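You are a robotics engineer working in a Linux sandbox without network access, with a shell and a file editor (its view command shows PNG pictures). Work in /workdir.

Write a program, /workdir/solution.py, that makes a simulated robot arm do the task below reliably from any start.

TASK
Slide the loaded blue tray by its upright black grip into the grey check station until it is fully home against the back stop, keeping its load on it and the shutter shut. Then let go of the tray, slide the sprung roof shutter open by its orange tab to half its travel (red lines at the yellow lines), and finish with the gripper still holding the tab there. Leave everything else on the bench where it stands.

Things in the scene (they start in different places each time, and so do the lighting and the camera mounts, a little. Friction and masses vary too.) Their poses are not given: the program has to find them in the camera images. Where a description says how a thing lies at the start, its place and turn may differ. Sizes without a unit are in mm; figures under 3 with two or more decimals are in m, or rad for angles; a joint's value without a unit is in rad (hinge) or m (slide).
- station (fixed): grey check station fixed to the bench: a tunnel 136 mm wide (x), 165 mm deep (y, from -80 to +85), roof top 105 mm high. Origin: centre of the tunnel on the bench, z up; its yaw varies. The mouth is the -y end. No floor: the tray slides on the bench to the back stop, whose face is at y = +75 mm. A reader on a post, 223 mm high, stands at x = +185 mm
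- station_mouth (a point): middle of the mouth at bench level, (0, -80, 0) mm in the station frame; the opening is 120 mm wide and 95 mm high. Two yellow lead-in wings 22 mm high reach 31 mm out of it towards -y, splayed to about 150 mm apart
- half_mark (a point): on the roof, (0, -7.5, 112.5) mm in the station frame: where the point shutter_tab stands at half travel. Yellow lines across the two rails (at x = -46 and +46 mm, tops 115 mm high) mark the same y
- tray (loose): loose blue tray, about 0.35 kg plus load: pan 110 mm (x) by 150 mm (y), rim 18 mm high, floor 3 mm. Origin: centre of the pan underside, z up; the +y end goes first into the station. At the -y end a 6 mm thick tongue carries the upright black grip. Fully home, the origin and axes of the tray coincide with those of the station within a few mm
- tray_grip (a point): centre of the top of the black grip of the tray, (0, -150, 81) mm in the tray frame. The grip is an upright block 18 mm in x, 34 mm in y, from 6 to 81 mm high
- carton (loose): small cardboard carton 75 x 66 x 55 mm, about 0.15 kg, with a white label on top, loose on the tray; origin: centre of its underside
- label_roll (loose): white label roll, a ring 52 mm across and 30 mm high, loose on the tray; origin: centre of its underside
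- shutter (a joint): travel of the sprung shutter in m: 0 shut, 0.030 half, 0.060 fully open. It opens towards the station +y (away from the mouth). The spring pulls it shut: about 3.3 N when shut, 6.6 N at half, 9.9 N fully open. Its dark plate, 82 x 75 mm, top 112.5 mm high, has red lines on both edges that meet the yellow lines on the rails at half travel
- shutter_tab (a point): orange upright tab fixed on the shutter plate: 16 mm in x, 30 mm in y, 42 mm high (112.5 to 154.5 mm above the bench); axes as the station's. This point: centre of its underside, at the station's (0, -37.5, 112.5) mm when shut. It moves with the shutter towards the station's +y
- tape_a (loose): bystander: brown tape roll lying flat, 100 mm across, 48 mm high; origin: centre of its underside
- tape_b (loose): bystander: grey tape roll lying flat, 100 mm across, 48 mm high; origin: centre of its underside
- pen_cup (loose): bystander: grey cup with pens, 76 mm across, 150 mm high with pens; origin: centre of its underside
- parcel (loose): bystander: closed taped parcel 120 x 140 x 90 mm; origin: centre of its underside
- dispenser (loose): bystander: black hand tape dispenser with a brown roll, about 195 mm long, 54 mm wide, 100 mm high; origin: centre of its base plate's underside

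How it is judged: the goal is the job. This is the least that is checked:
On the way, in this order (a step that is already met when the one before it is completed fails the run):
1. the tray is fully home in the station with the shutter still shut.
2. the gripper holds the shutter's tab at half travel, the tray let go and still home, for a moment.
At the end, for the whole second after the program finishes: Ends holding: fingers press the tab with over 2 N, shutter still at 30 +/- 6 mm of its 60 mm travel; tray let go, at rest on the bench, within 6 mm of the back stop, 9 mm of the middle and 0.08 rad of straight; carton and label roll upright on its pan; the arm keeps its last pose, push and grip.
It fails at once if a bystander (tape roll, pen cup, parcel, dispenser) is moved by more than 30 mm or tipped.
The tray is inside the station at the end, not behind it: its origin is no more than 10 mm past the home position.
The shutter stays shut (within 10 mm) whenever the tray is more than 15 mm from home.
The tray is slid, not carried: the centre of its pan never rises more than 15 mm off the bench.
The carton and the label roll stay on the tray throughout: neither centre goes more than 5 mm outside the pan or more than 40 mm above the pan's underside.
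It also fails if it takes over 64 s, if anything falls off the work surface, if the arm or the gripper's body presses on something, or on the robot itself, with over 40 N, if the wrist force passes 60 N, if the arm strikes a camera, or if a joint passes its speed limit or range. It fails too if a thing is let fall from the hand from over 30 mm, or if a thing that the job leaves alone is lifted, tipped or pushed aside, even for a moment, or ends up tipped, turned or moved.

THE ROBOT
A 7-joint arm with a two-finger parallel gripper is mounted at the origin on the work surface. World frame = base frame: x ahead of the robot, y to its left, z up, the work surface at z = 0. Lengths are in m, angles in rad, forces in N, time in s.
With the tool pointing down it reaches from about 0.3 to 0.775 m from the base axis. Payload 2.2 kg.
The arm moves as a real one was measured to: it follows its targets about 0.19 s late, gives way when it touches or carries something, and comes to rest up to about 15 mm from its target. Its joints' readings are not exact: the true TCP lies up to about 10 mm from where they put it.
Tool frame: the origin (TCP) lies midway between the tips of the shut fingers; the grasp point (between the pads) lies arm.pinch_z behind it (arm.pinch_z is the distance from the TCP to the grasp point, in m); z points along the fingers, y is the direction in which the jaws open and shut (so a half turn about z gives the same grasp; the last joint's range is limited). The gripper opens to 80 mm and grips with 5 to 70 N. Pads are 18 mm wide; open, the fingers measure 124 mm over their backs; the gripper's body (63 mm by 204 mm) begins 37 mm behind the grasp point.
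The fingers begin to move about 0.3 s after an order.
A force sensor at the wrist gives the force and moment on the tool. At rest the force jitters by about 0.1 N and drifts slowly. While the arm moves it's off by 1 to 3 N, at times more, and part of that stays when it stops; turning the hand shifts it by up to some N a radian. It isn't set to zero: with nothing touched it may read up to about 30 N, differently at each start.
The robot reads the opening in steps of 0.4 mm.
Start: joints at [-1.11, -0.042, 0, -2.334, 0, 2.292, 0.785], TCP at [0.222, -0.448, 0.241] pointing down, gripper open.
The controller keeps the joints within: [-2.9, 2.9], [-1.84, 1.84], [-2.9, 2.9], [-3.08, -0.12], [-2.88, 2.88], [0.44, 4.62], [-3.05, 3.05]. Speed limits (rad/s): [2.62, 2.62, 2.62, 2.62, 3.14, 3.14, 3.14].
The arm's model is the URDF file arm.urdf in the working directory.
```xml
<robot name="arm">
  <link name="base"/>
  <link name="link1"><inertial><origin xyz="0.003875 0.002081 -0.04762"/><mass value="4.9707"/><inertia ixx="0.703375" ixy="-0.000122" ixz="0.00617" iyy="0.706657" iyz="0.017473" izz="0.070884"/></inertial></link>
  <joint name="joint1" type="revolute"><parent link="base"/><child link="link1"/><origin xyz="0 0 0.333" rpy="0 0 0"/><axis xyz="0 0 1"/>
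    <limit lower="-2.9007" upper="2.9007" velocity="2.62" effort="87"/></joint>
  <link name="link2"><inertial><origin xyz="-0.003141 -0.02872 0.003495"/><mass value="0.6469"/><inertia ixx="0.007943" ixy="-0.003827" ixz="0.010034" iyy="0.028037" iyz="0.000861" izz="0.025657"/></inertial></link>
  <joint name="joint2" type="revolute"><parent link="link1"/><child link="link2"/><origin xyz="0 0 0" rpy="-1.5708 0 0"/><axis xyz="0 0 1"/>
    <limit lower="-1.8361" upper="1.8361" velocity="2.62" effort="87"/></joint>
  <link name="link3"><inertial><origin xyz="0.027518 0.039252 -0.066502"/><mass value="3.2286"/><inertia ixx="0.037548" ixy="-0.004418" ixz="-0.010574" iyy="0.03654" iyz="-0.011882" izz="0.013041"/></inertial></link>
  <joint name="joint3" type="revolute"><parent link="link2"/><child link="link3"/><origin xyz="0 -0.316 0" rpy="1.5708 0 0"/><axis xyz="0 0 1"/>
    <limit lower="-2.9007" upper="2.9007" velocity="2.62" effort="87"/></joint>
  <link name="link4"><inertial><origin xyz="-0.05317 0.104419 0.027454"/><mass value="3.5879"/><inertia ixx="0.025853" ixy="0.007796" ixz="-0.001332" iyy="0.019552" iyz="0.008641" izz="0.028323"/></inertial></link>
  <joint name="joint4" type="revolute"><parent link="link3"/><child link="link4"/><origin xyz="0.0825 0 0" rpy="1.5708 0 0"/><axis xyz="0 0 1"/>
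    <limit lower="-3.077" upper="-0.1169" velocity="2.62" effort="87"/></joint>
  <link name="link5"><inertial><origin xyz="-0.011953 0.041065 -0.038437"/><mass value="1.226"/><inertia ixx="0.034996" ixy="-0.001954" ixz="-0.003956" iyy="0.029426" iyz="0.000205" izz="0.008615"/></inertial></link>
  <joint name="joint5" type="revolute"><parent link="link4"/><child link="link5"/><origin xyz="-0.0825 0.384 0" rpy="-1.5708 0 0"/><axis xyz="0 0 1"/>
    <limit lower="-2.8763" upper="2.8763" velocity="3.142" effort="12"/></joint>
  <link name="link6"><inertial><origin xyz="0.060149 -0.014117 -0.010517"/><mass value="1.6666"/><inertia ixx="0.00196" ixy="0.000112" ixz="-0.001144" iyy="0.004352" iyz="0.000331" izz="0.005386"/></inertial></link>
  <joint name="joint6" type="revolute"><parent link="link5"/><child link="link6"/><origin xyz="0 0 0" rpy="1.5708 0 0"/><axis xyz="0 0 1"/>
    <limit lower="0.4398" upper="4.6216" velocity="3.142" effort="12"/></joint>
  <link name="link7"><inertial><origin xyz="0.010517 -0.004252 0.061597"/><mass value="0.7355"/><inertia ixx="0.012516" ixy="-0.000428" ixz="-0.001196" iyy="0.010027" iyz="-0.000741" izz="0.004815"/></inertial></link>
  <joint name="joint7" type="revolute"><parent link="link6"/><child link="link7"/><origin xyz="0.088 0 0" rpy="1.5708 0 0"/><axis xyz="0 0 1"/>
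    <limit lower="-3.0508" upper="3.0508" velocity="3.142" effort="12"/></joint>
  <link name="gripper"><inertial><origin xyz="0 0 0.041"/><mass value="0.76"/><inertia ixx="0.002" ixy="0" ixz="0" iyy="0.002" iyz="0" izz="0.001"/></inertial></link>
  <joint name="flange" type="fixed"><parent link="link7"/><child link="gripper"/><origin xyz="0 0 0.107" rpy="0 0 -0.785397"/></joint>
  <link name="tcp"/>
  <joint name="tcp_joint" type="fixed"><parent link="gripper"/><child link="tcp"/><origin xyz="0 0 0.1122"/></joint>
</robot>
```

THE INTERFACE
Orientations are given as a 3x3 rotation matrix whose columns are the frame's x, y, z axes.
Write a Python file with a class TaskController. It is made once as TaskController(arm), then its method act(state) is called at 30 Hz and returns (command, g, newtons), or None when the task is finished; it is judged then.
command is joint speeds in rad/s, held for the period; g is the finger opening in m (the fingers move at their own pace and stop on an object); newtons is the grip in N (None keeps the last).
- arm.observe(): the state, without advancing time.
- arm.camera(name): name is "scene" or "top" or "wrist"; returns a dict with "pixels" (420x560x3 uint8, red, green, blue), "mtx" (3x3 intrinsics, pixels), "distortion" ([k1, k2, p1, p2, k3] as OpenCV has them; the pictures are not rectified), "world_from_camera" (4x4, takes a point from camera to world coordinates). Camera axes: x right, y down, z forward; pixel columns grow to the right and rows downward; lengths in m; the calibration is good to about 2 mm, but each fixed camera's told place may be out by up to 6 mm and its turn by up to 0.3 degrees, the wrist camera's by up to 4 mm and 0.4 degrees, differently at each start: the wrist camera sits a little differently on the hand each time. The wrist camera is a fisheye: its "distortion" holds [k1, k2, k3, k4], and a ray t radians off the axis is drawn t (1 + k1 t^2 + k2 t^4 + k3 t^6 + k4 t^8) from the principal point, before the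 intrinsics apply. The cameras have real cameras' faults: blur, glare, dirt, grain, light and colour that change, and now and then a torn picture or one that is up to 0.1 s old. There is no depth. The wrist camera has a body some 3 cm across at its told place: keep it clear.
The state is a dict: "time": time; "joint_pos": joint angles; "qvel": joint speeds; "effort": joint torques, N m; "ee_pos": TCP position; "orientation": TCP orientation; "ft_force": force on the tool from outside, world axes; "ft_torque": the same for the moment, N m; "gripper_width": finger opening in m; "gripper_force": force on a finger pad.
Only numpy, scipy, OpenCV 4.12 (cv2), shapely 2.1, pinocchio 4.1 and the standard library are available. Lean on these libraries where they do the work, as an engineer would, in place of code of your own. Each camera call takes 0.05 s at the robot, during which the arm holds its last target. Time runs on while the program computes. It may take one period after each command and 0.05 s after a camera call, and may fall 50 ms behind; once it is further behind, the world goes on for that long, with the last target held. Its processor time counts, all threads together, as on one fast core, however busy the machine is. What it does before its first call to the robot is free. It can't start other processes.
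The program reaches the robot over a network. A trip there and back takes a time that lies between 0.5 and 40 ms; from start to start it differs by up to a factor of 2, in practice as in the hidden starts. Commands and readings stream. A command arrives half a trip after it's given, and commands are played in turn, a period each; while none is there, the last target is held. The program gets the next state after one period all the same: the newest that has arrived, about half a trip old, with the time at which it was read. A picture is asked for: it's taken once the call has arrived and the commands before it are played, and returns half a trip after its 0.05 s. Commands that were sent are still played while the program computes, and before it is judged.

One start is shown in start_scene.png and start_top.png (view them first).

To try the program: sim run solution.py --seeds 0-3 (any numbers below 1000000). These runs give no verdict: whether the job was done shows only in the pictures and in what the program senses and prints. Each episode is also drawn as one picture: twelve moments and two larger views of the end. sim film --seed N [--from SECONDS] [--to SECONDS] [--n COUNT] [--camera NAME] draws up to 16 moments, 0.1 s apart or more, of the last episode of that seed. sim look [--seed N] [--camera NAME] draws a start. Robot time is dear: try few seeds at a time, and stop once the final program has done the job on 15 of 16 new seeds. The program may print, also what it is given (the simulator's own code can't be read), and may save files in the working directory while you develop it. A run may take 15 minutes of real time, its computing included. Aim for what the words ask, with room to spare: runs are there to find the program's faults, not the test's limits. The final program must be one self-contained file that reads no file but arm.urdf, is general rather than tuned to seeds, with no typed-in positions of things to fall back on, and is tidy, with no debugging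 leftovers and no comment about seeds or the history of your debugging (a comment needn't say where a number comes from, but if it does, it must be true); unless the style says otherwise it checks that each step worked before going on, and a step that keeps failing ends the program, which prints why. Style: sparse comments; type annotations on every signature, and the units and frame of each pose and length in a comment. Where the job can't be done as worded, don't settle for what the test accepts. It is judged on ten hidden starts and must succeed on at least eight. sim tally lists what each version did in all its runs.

View /workdir/start_scene.png

View /workdir/start_top.png

```bash
cd /workdir; ls -la; sim --help; sim run --help; sim look --help; sim film --help; nproc; python3 --version
```

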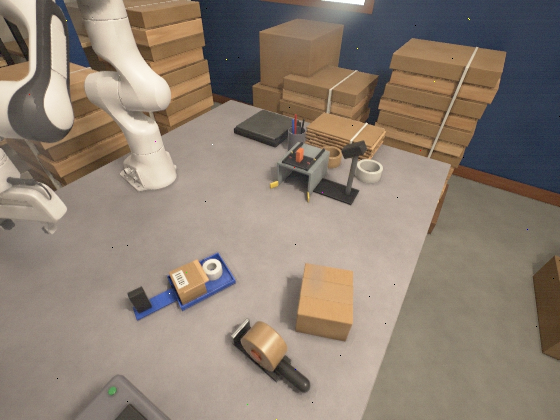

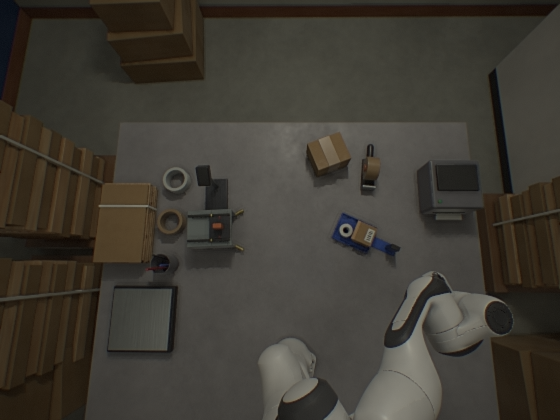

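```text
total 604
drwxr-xr-x  3 agent agent   4096 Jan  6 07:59 .
drwxr-xr-x 23 root  root    4096 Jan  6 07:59 ..
-rw-r--r--  1 agent agent   3568 Jan  1  1970 arm.urdf
drwxr-xr-x  2 agent agent   4096 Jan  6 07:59 pics
-rw-r--r--  1 agent agent 363981 Jan  1  1970 start_scene.png
-rw-r--r--  1 agent agent 234281 Jan  1  1970 start_top.png
usage: sim [-h] {run,look,film,tally} ...

positional arguments:
  {run,look,film,tally}

options:
  -h, --help            show this help message and exit
usage: sim run [-h] [--seeds SEEDS] [--film] program

positional arguments:
  program

options:
  -h, --help     show this help message and exit
  --seeds SEEDS
  --film
usage: sim look [-h] [--seed SEED] [--camera CAMERA]

options:
  -h, --help       show this help message and exit
  --seed SEED
  --camera CAMERA
usage: sim film [-h] [--seed SEED] [--from START] [--to STOP] [--n N]
                [--camera CAMERA]

options:
  -h, --help       show this help message and exit
  --seed SEED
  --from START
  --to STOP
  --n N
  --camera CAMERA
4
Python 3.13.15
```

```bash
cd /workdir; mkdir -p data; cat > probe0.py <<'E'
import numpy as np, pickle, time, os
class TaskController:
    def __init__(s, arm):
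        s.arm=arm
        print([a for a in dir(arm) if not a.startswith('_')], arm.pinch_z)
    def act(s, st):
        d={n:s.arm.camera(n) for n in ('scene','top','wrist')}
        np.set_printoptions(precision=4,suppress=True)
        print(st)
        for n in d: print(n,{k:v for k,v in d[n].items() if k!='pixels'})
        d['st']=st
        pickle.dump(d,open('data/s_%d.pkl'%(time.time_ns()%10**12),'wb'))
        return None
E
sim run probe0.py --seeds 0-1; for s in 1 2 3 4 5 6; do sim look --seed $s --camera top; done; ls pics data
```

```text
seed 0: ran (1.48 s)
  peaks (forces smoothed over 0.04 s; joint_speed as a share of its limit): {'wrist_N': 0.05, 'joint_speed': 0.0}
  printed:
    ['PlanningError', 'camera', 'observe', 'pinch_z'] 0.0088
    {'time': 0.0, 'joint_pos': array([-1.1101, -0.0426,  0.001 , -2.3336, -0.    ,  2.2926,  0.7854]), 'qvel': array([-0.0022, -0.0013, -0.0023, -0.    ,  0.0009,  0.0041,  0.0005]), 'effort': array([ -0.1568, -26.6439,  -0.1599,  20.5085,   0.4704,   2.2018,
            -0.0148]), 'ee_pos': array([ 0.2229, -0.448 ,  0.2419]), 'orientation': array([[ 0.4455, -0.8953,  0.0007],
           [-0.8953, -0.4455, -0.0015],
           [ 0.0016,  0.    , -1.    ]]), 'ft_force': array([  5.351 ,  10.4414, -17.4993]), 'ft_torque': array([ 0.3156, -0.0196,  0.0819]), 'gripper_force': 0.0, 'gripper_width': 0.080496}
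    scene {'mtx': array([[290.6167,   0.    , 279.5   ],
           [  0.    , 290.6167, 209.5   ],
           [  0.    ,   0.    ,   1.    ]]), 'distortion': array([0.0016, 0.    , 0.    , 0.    , 0.    ]), 'world_from_camera': array([[ 0.8528,  0.3685, -0.3701,  0.8491],
           [ 0.5222, -0.6008,  0.6053, -0.514 ],
           [ 0.0007, -0.7094, -0.7048,  0.6921],
           [ 0.    ,  0.    ,  0.    ,  1.    ]])}
    top {'mtx': array([[304.605 ,   0.    , 287.2525],
           [  0.    , 304.605 , 210.515 ],
           [  0.    ,   0.    ,   1.    ]]), 'distortion': array([0., 0., 0., 0., 0.]), 'world_from_camera': array([[-0.0073, -0.9803,  0.1975,  0.3172],
           [-1.    ,  0.0068, -0.0031, -0.0038],
           [ 0.0017, -0.1975, -0.9803,  1.2116],
           [ 0.    ,  0.    ,  0.    ,  1.    ]])}
    wrist {'mtx': array([[366.8875,   0.    , 279.5   ],
           [  0.    , 366.625 , 209.5   ],
           [  0.    ,   0.    ,   1.    ]]), 'distortion': array([-0.012,  0.   ,  0.   ,  0.   ]), 'world_from_camera': array([[-0.8952, -0.4137, -0.1655,  0.2702],
           [-0.4456,  0.8309,  0.3333, -0.517 ],
           [-0.0003,  0.3722, -0.9282,  0.3342],
           [ 0.    ,  0.    ,  0.    ,  1.    ]])}
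seed 1: ran (1.51 s)
  peaks (forces smoothed over 0.04 s; joint_speed as a share of its limit): {'wrist_N': 0.05, 'joint_speed': 0.0}
  printed:
    ['PlanningError', 'camera', 'observe', 'pinch_z'] 0.0088
    {'time': 0.0, 'joint_pos': array([-1.1101, -0.0426,  0.001 , -2.3336,  0.    ,  2.2926,  0.7854]), 'qvel': array([-0.0019, -0.0005,  0.002 ,  0.0019,  0.0011,  0.0024,  0.0011]), 'effort': array([ -0.1493, -26.5877,  -0.1328,  20.5754,   0.5205,   2.2234,
            -0.0157]), 'ee_pos': array([ 0.2229, -0.448 ,  0.2419]), 'orientation': array([[ 0.4455, -0.8953,  0.0007],
           [-0.8953, -0.4455, -0.0015],
           [ 0.0016,  0.    , -1.    ]]), 'ft_force': array([ 1.5982, -9.8423, -4.5094]), 'ft_torque': array([ 0.0265, -0.0084,  0.0034]), 'gripper_force': 0.0, 'gripper_width': 0.080496}
    scene {'mtx': array([[290.6167,   0.    , 279.5   ],
           [  0.    , 290.6167, 209.5   ],
           [  0.    ,   0.    ,   1.    ]]), 'distortion': array([0.0016, 0.    , 0.    , 0.    , 0.    ]), 'world_from_camera': array([[ 0.8606,  0.3445, -0.3751,  0.8519],
           [ 0.5093, -0.5715,  0.6434, -0.5354],
           [ 0.0073, -0.7448, -0.6673,  0.6537],
           [ 0.    ,  0.    ,  0.    ,  1.    ]])}
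    top {'mtx': array([[304.605 ,   0.    , 287.2525],
           [  0.    , 304.605 , 210.515 ],
           [  0.    ,   0.    ,   1.    ]]), 'distortion': array([0., 0., 0., 0., 0.]), 'world_from_camera': array([[-0.0412, -0.9778,  0.2054,  0.2997],
           [-0.9991,  0.0422,  0.0007,  0.0068],
           [-0.0094, -0.2052, -0.9787,  1.2327],
           [ 0.    ,  0.    ,  0.    ,  1.    ]])}
    wrist {'mtx': array([[366.8875,   0.    , 279.5   ],
           [  0.    , 366.625 , 209.5   ],
           [  0.    ,   0.    ,   1.    ]]), 'distortion': array([-0.012,  0.   ,  0.   ,  0.   ]), 'world_from_camera': array([[-0.8952, -0.4137, -0.1655,  0.2702],
           [-0.4456,  0.8309,  0.3333, -0.517 ],
           [-0.0003,  0.3722, -0.9282,  0.3342],
           [ 0.    ,  0.    ,  0.    ,  1.    ]])}
2 run
picture: /workdir/pics/look_1.png
picture: /workdir/pics/look_2.png
picture: /workdir/pics/look_3.png
picture: /workdir/pics/look_4.png
picture: /workdir/pics/look_5.png
picture: /workdir/pics/look_6.png
data:
s_406144589059.pkl
s_406205826843.pkl

pics:
look_1.png
look_2.png
look_3.png
look_4.png
look_5.png
look_6.png
```

```bash
cd /workdir; for s in 7 8 9 10 11 12; do sim look --seed $s --camera top; done >/dev/null; python3 -c "
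import cv2,numpy as np
ims=[cv2.imread(f'pics/look_{i}.png') for i in range(1,13)]
print(ims[0].shape)
ims=[cv2.resize(i[100:340,90:490],None,fx=1.6,fy=1.6,interpolation=cv2.INTER_CUBIC) for i in ims]
cv2.imwrite('m.png',np.vstack([np.hstack(ims[i:i+3]) for i in range(0,12,3)]))
for s in range(1,7):
  pass
"; for s in 1 2 3 4 5 6; do sim look --seed $s --camera scene; done >/dev/null;  python3 -c "
import cv2,numpy as np
ims=[cv2.imread(f'pics/look_{i}.png') for i in range(1,7)]
cv2.imwrite('m2.png',np.vstack([np.hstack(ims[i:i+3]) for i in range(0,6,3)]))"
```

View /workdir/m.png

View /workdir/m2.png

```text
(420, 560, 3)
```

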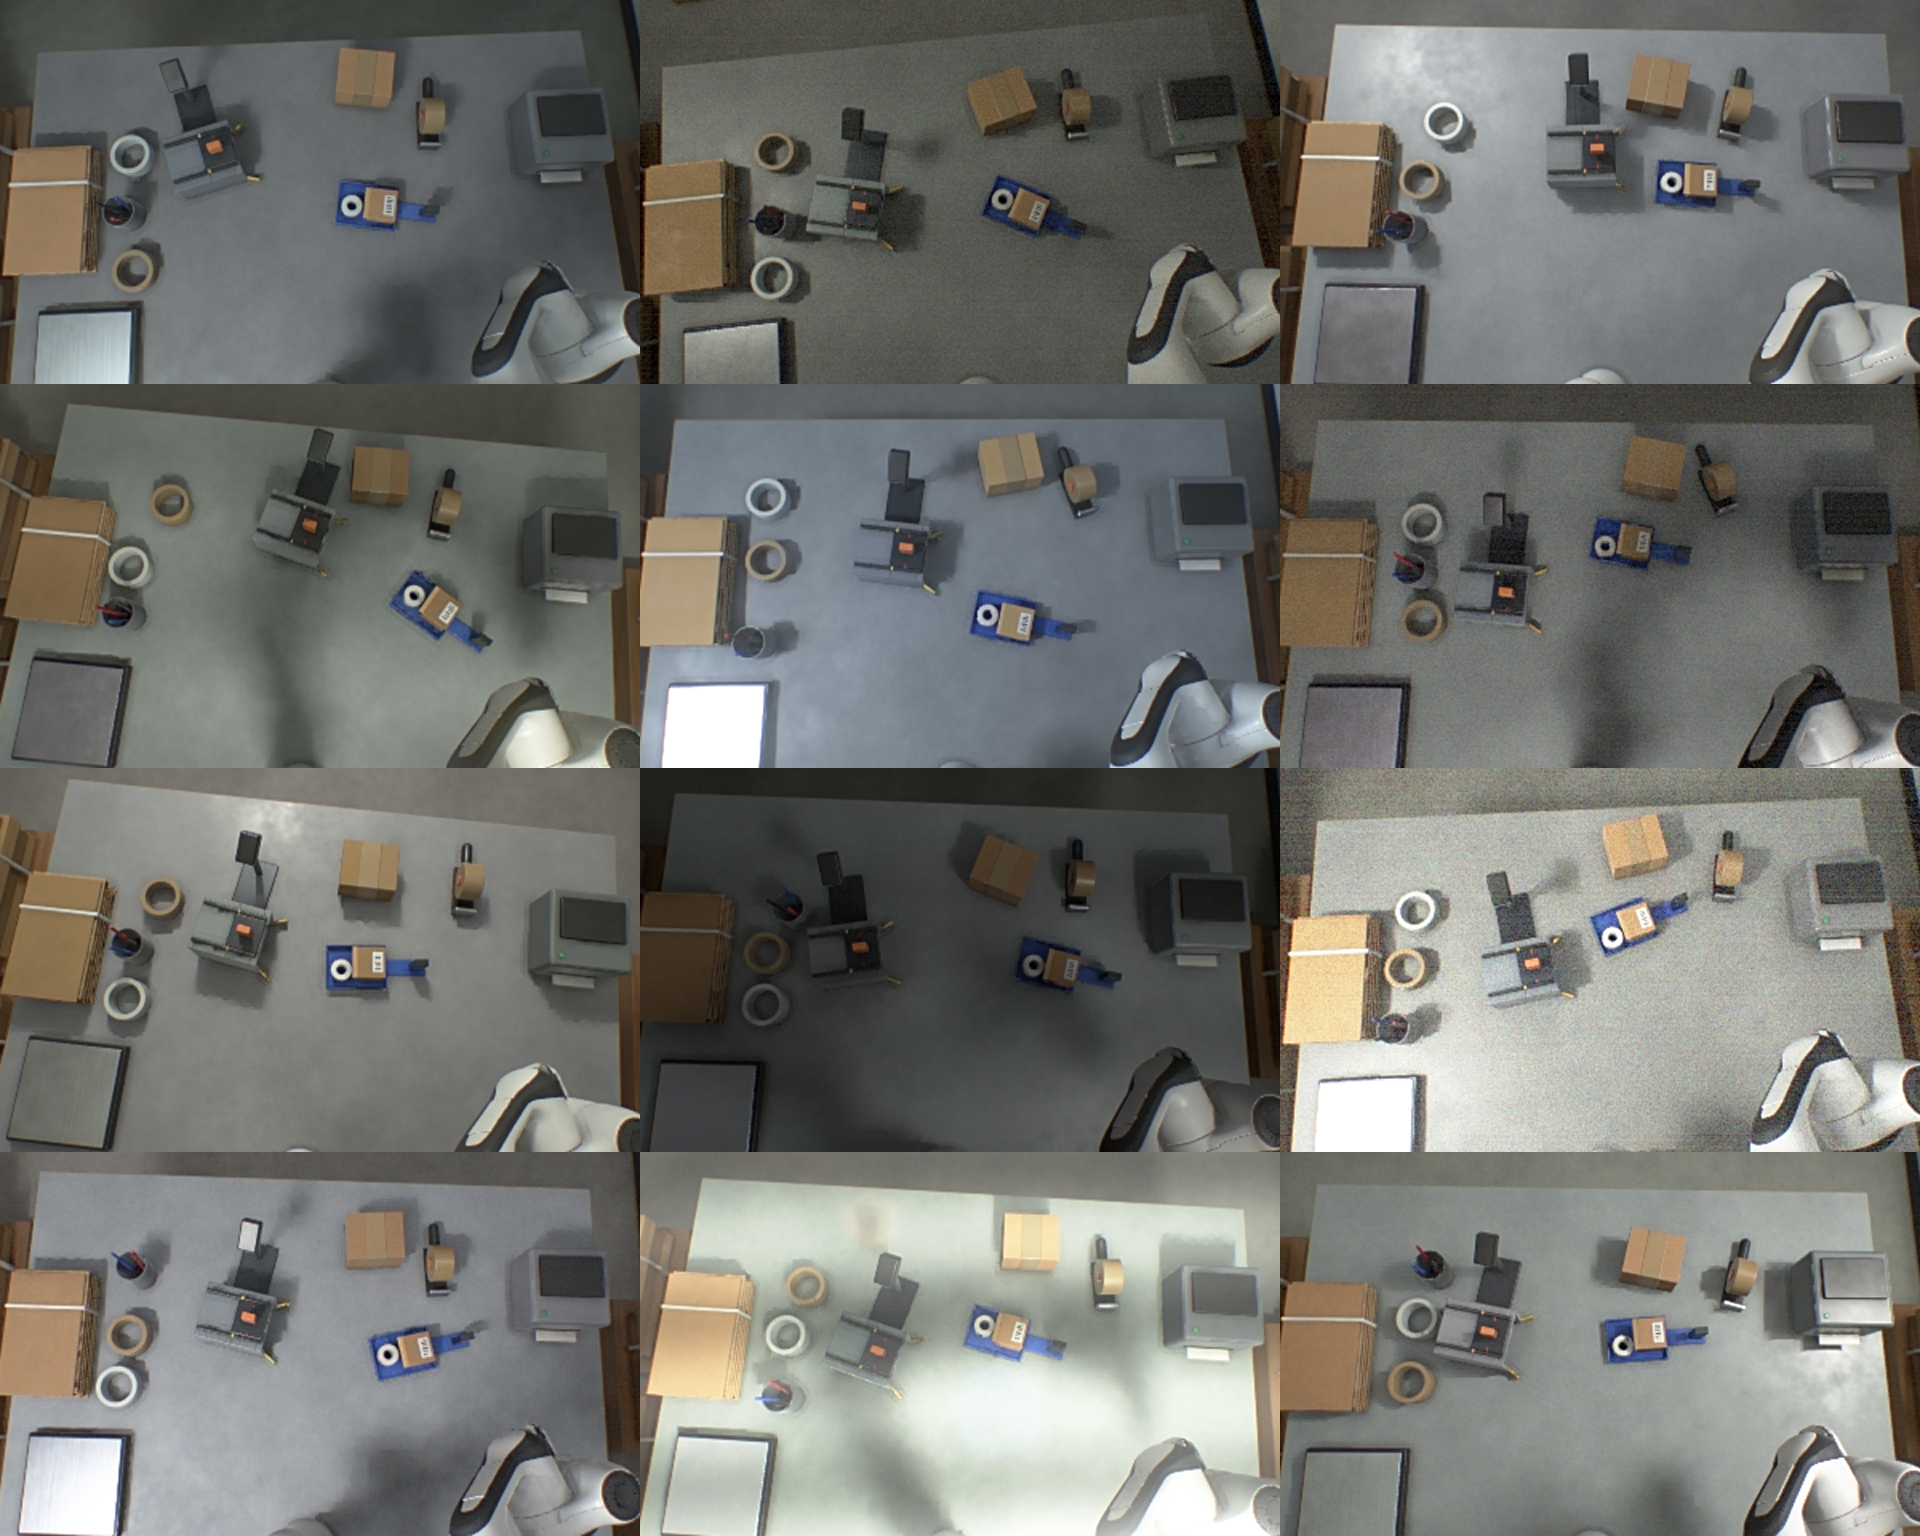

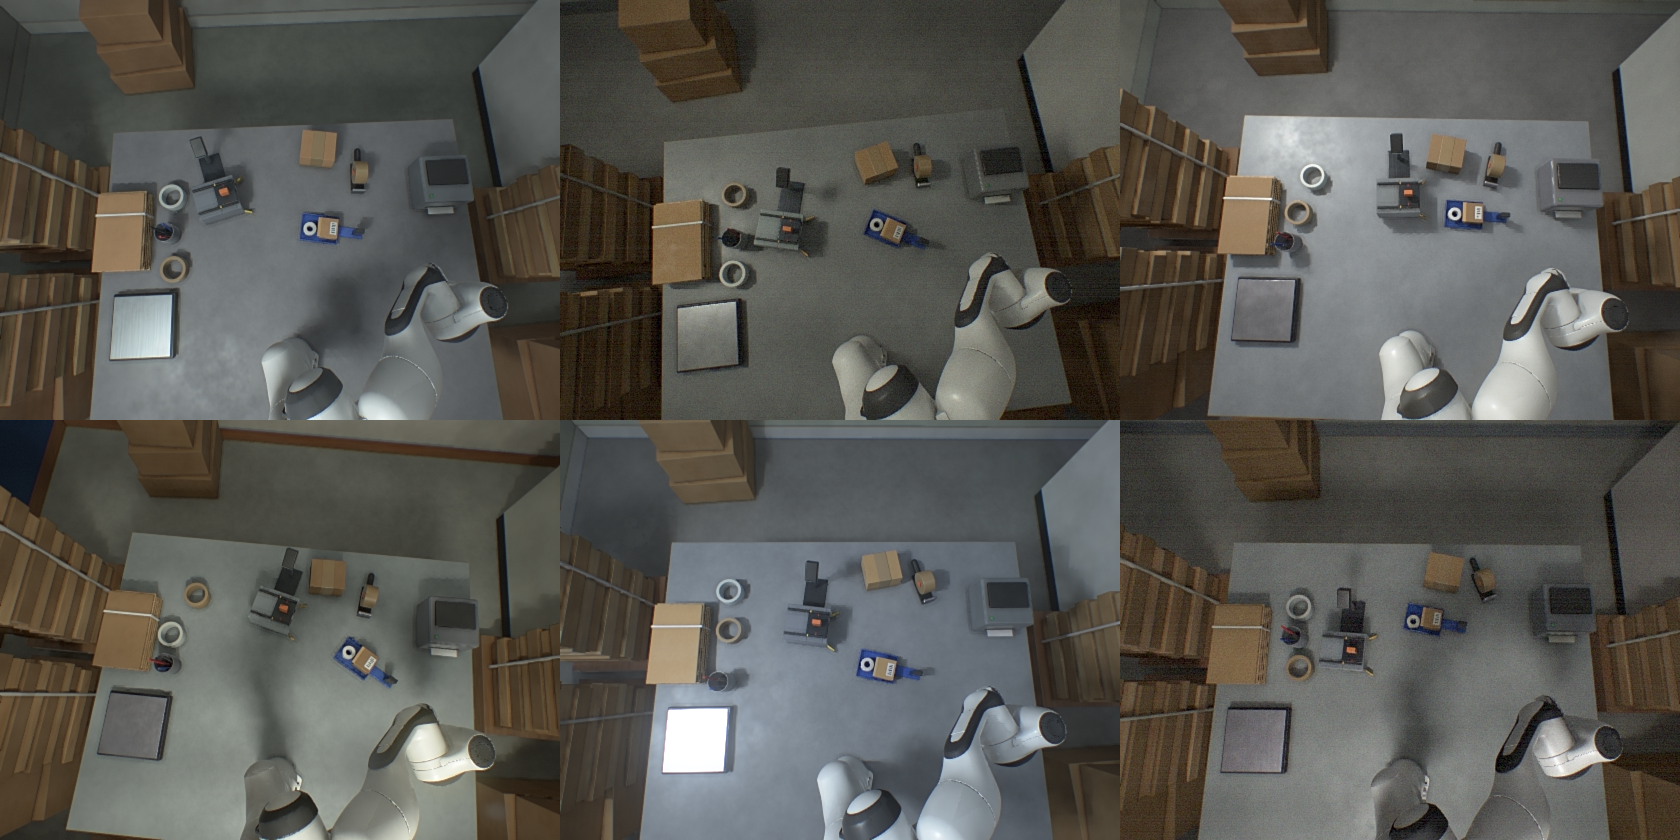

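```bash
cd /workdir; ls pics; cat > t1.py <<'E'
import cv2,numpy as np,pickle,glob
rows=[]
for i in range(1,13):
    im=cv2.imread(f'pics/look_{i}.png')[100:340,90:490].astype(np.float32)
    im=cv2.GaussianBlur(im,(0,0),0.7)
    w=np.median(im[60:200,100:300].reshape(-1,3),0); im=im/w
    L=np.log(im+0.15); b,g,r=cv2.split(L)
    out=np.dstack([b-np.maximum(r,g), (g-b)-1.5*np.abs(r-g), r-g])
    rows.append(np.clip(out*330,0,255).astype(np.uint8))
cv2.imwrite('m.png',np.vstack([np.hstack(rows[i:i+4]) for i in range(0,12,4)]))
d=pickle.load(open(sorted(glob.glob('data/s_*'))[0],'rb'))
cv2.imwrite('m2.png',np.hstack([d['wrist']['pixels'][...,::-1],cv2.resize(d['scene']['pixels'][120:225,240:380,::-1],None,fx=4,fy=4,interpolation=cv2.INTER_CUBIC)]))
E
python3 t1.py
cat > t2.py <<'E'
import pinocchio as pin, numpy as np
from scipy.optimize import least_squares
m=pin.buildModelFromUrdf('arm.urdf');d=m.createData();f=m.getFrameId('tcp')
def fk(q):
    pin.framesForwardKinematics(m,d,q);return d.oMf[f].copy()
def R(y):
    c,s=np.cos(y),np.sin(y); return np.array([[s,-c,0],[-c,-s,0],[0,0,-1.]]).T
np.set_printoptions(precision=2,suppress=True)
for p,y in [((.48,.3,.135),-.3),((.45,.33,.135),-.35),((.48,.17,.06),-.35)]:
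  for q3 in(-.8,-.4,0,.4,.8):
    def r(q):
        T=fk(q);return np.r_[T.translation-p,pin.log3(T.rotation.T@R(y)),q[2]-q3]
    print(p,least_squares(r,[.4,.3,0,-2,0,2.3,2.8]).x)
E
python3 t2.py
```

View /workdir/m.png

View /workdir/m2.png

```text
look_1.png
look_10.png
look_11.png
look_12.png
look_13.png
look_14.png
look_15.png
look_16.png
look_17.png
look_18.png
look_2.png
look_3.png
look_4.png
look_5.png
look_6.png
look_7.png
look_8.png
look_9.png
(0.48, 0.3, 0.135) [ 1.35  0.46 -0.8  -2.14  0.49  2.41  2.88]
(0.48, 0.3, 0.135) [ 0.96  0.35 -0.4  -2.16  0.21  2.47  3.07]
(0.48, 0.3, 0.135) [ 0.56  0.32 -0.   -2.16 -0.    2.48  3.21]
(0.48, 0.3, 0.135) [ 0.16  0.35  0.4  -2.16 -0.21  2.47  3.36]
(0.48, 0.3, 0.135) [-0.23  0.46  0.8  -2.14 -0.49  2.41  3.55]
(0.45, 0.33, 0.135) [ 1.43  0.43 -0.8  -2.17  0.48  2.43  3.01]
(0.45, 0.33, 0.135) [ 1.03  0.33 -0.4  -2.19  0.21  2.48  3.2 ]
(0.45, 0.33, 0.135) [ 0.63  0.3  -0.   -2.19 -0.    2.49  3.34]
(0.45, 0.33, 0.135) [ 0.23  0.33  0.4  -2.19 -0.21  2.48  3.48]
(0.45, 0.33, 0.135) [-0.16  0.43  0.8  -2.17 -0.48  2.43  3.66]
(0.48, 0.17, 0.06) [ 1.21  0.56 -0.8  -2.31  0.78  2.57  2.51]
(0.48, 0.17, 0.06) [ 0.78  0.41 -0.4  -2.34  0.37  2.7   2.78]
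(0.48, 0.17, 0.06) [ 0.34  0.37 -0.   -2.36 -0.    2.73  3.05]
(0.48, 0.17, 0.06) [-0.1   0.41  0.4  -2.34 -0.37  2.7   3.31]
(0.48, 0.17, 0.06) [-0.53  0.56  0.8  -2.31 -0.78  2.57  3.59]
```

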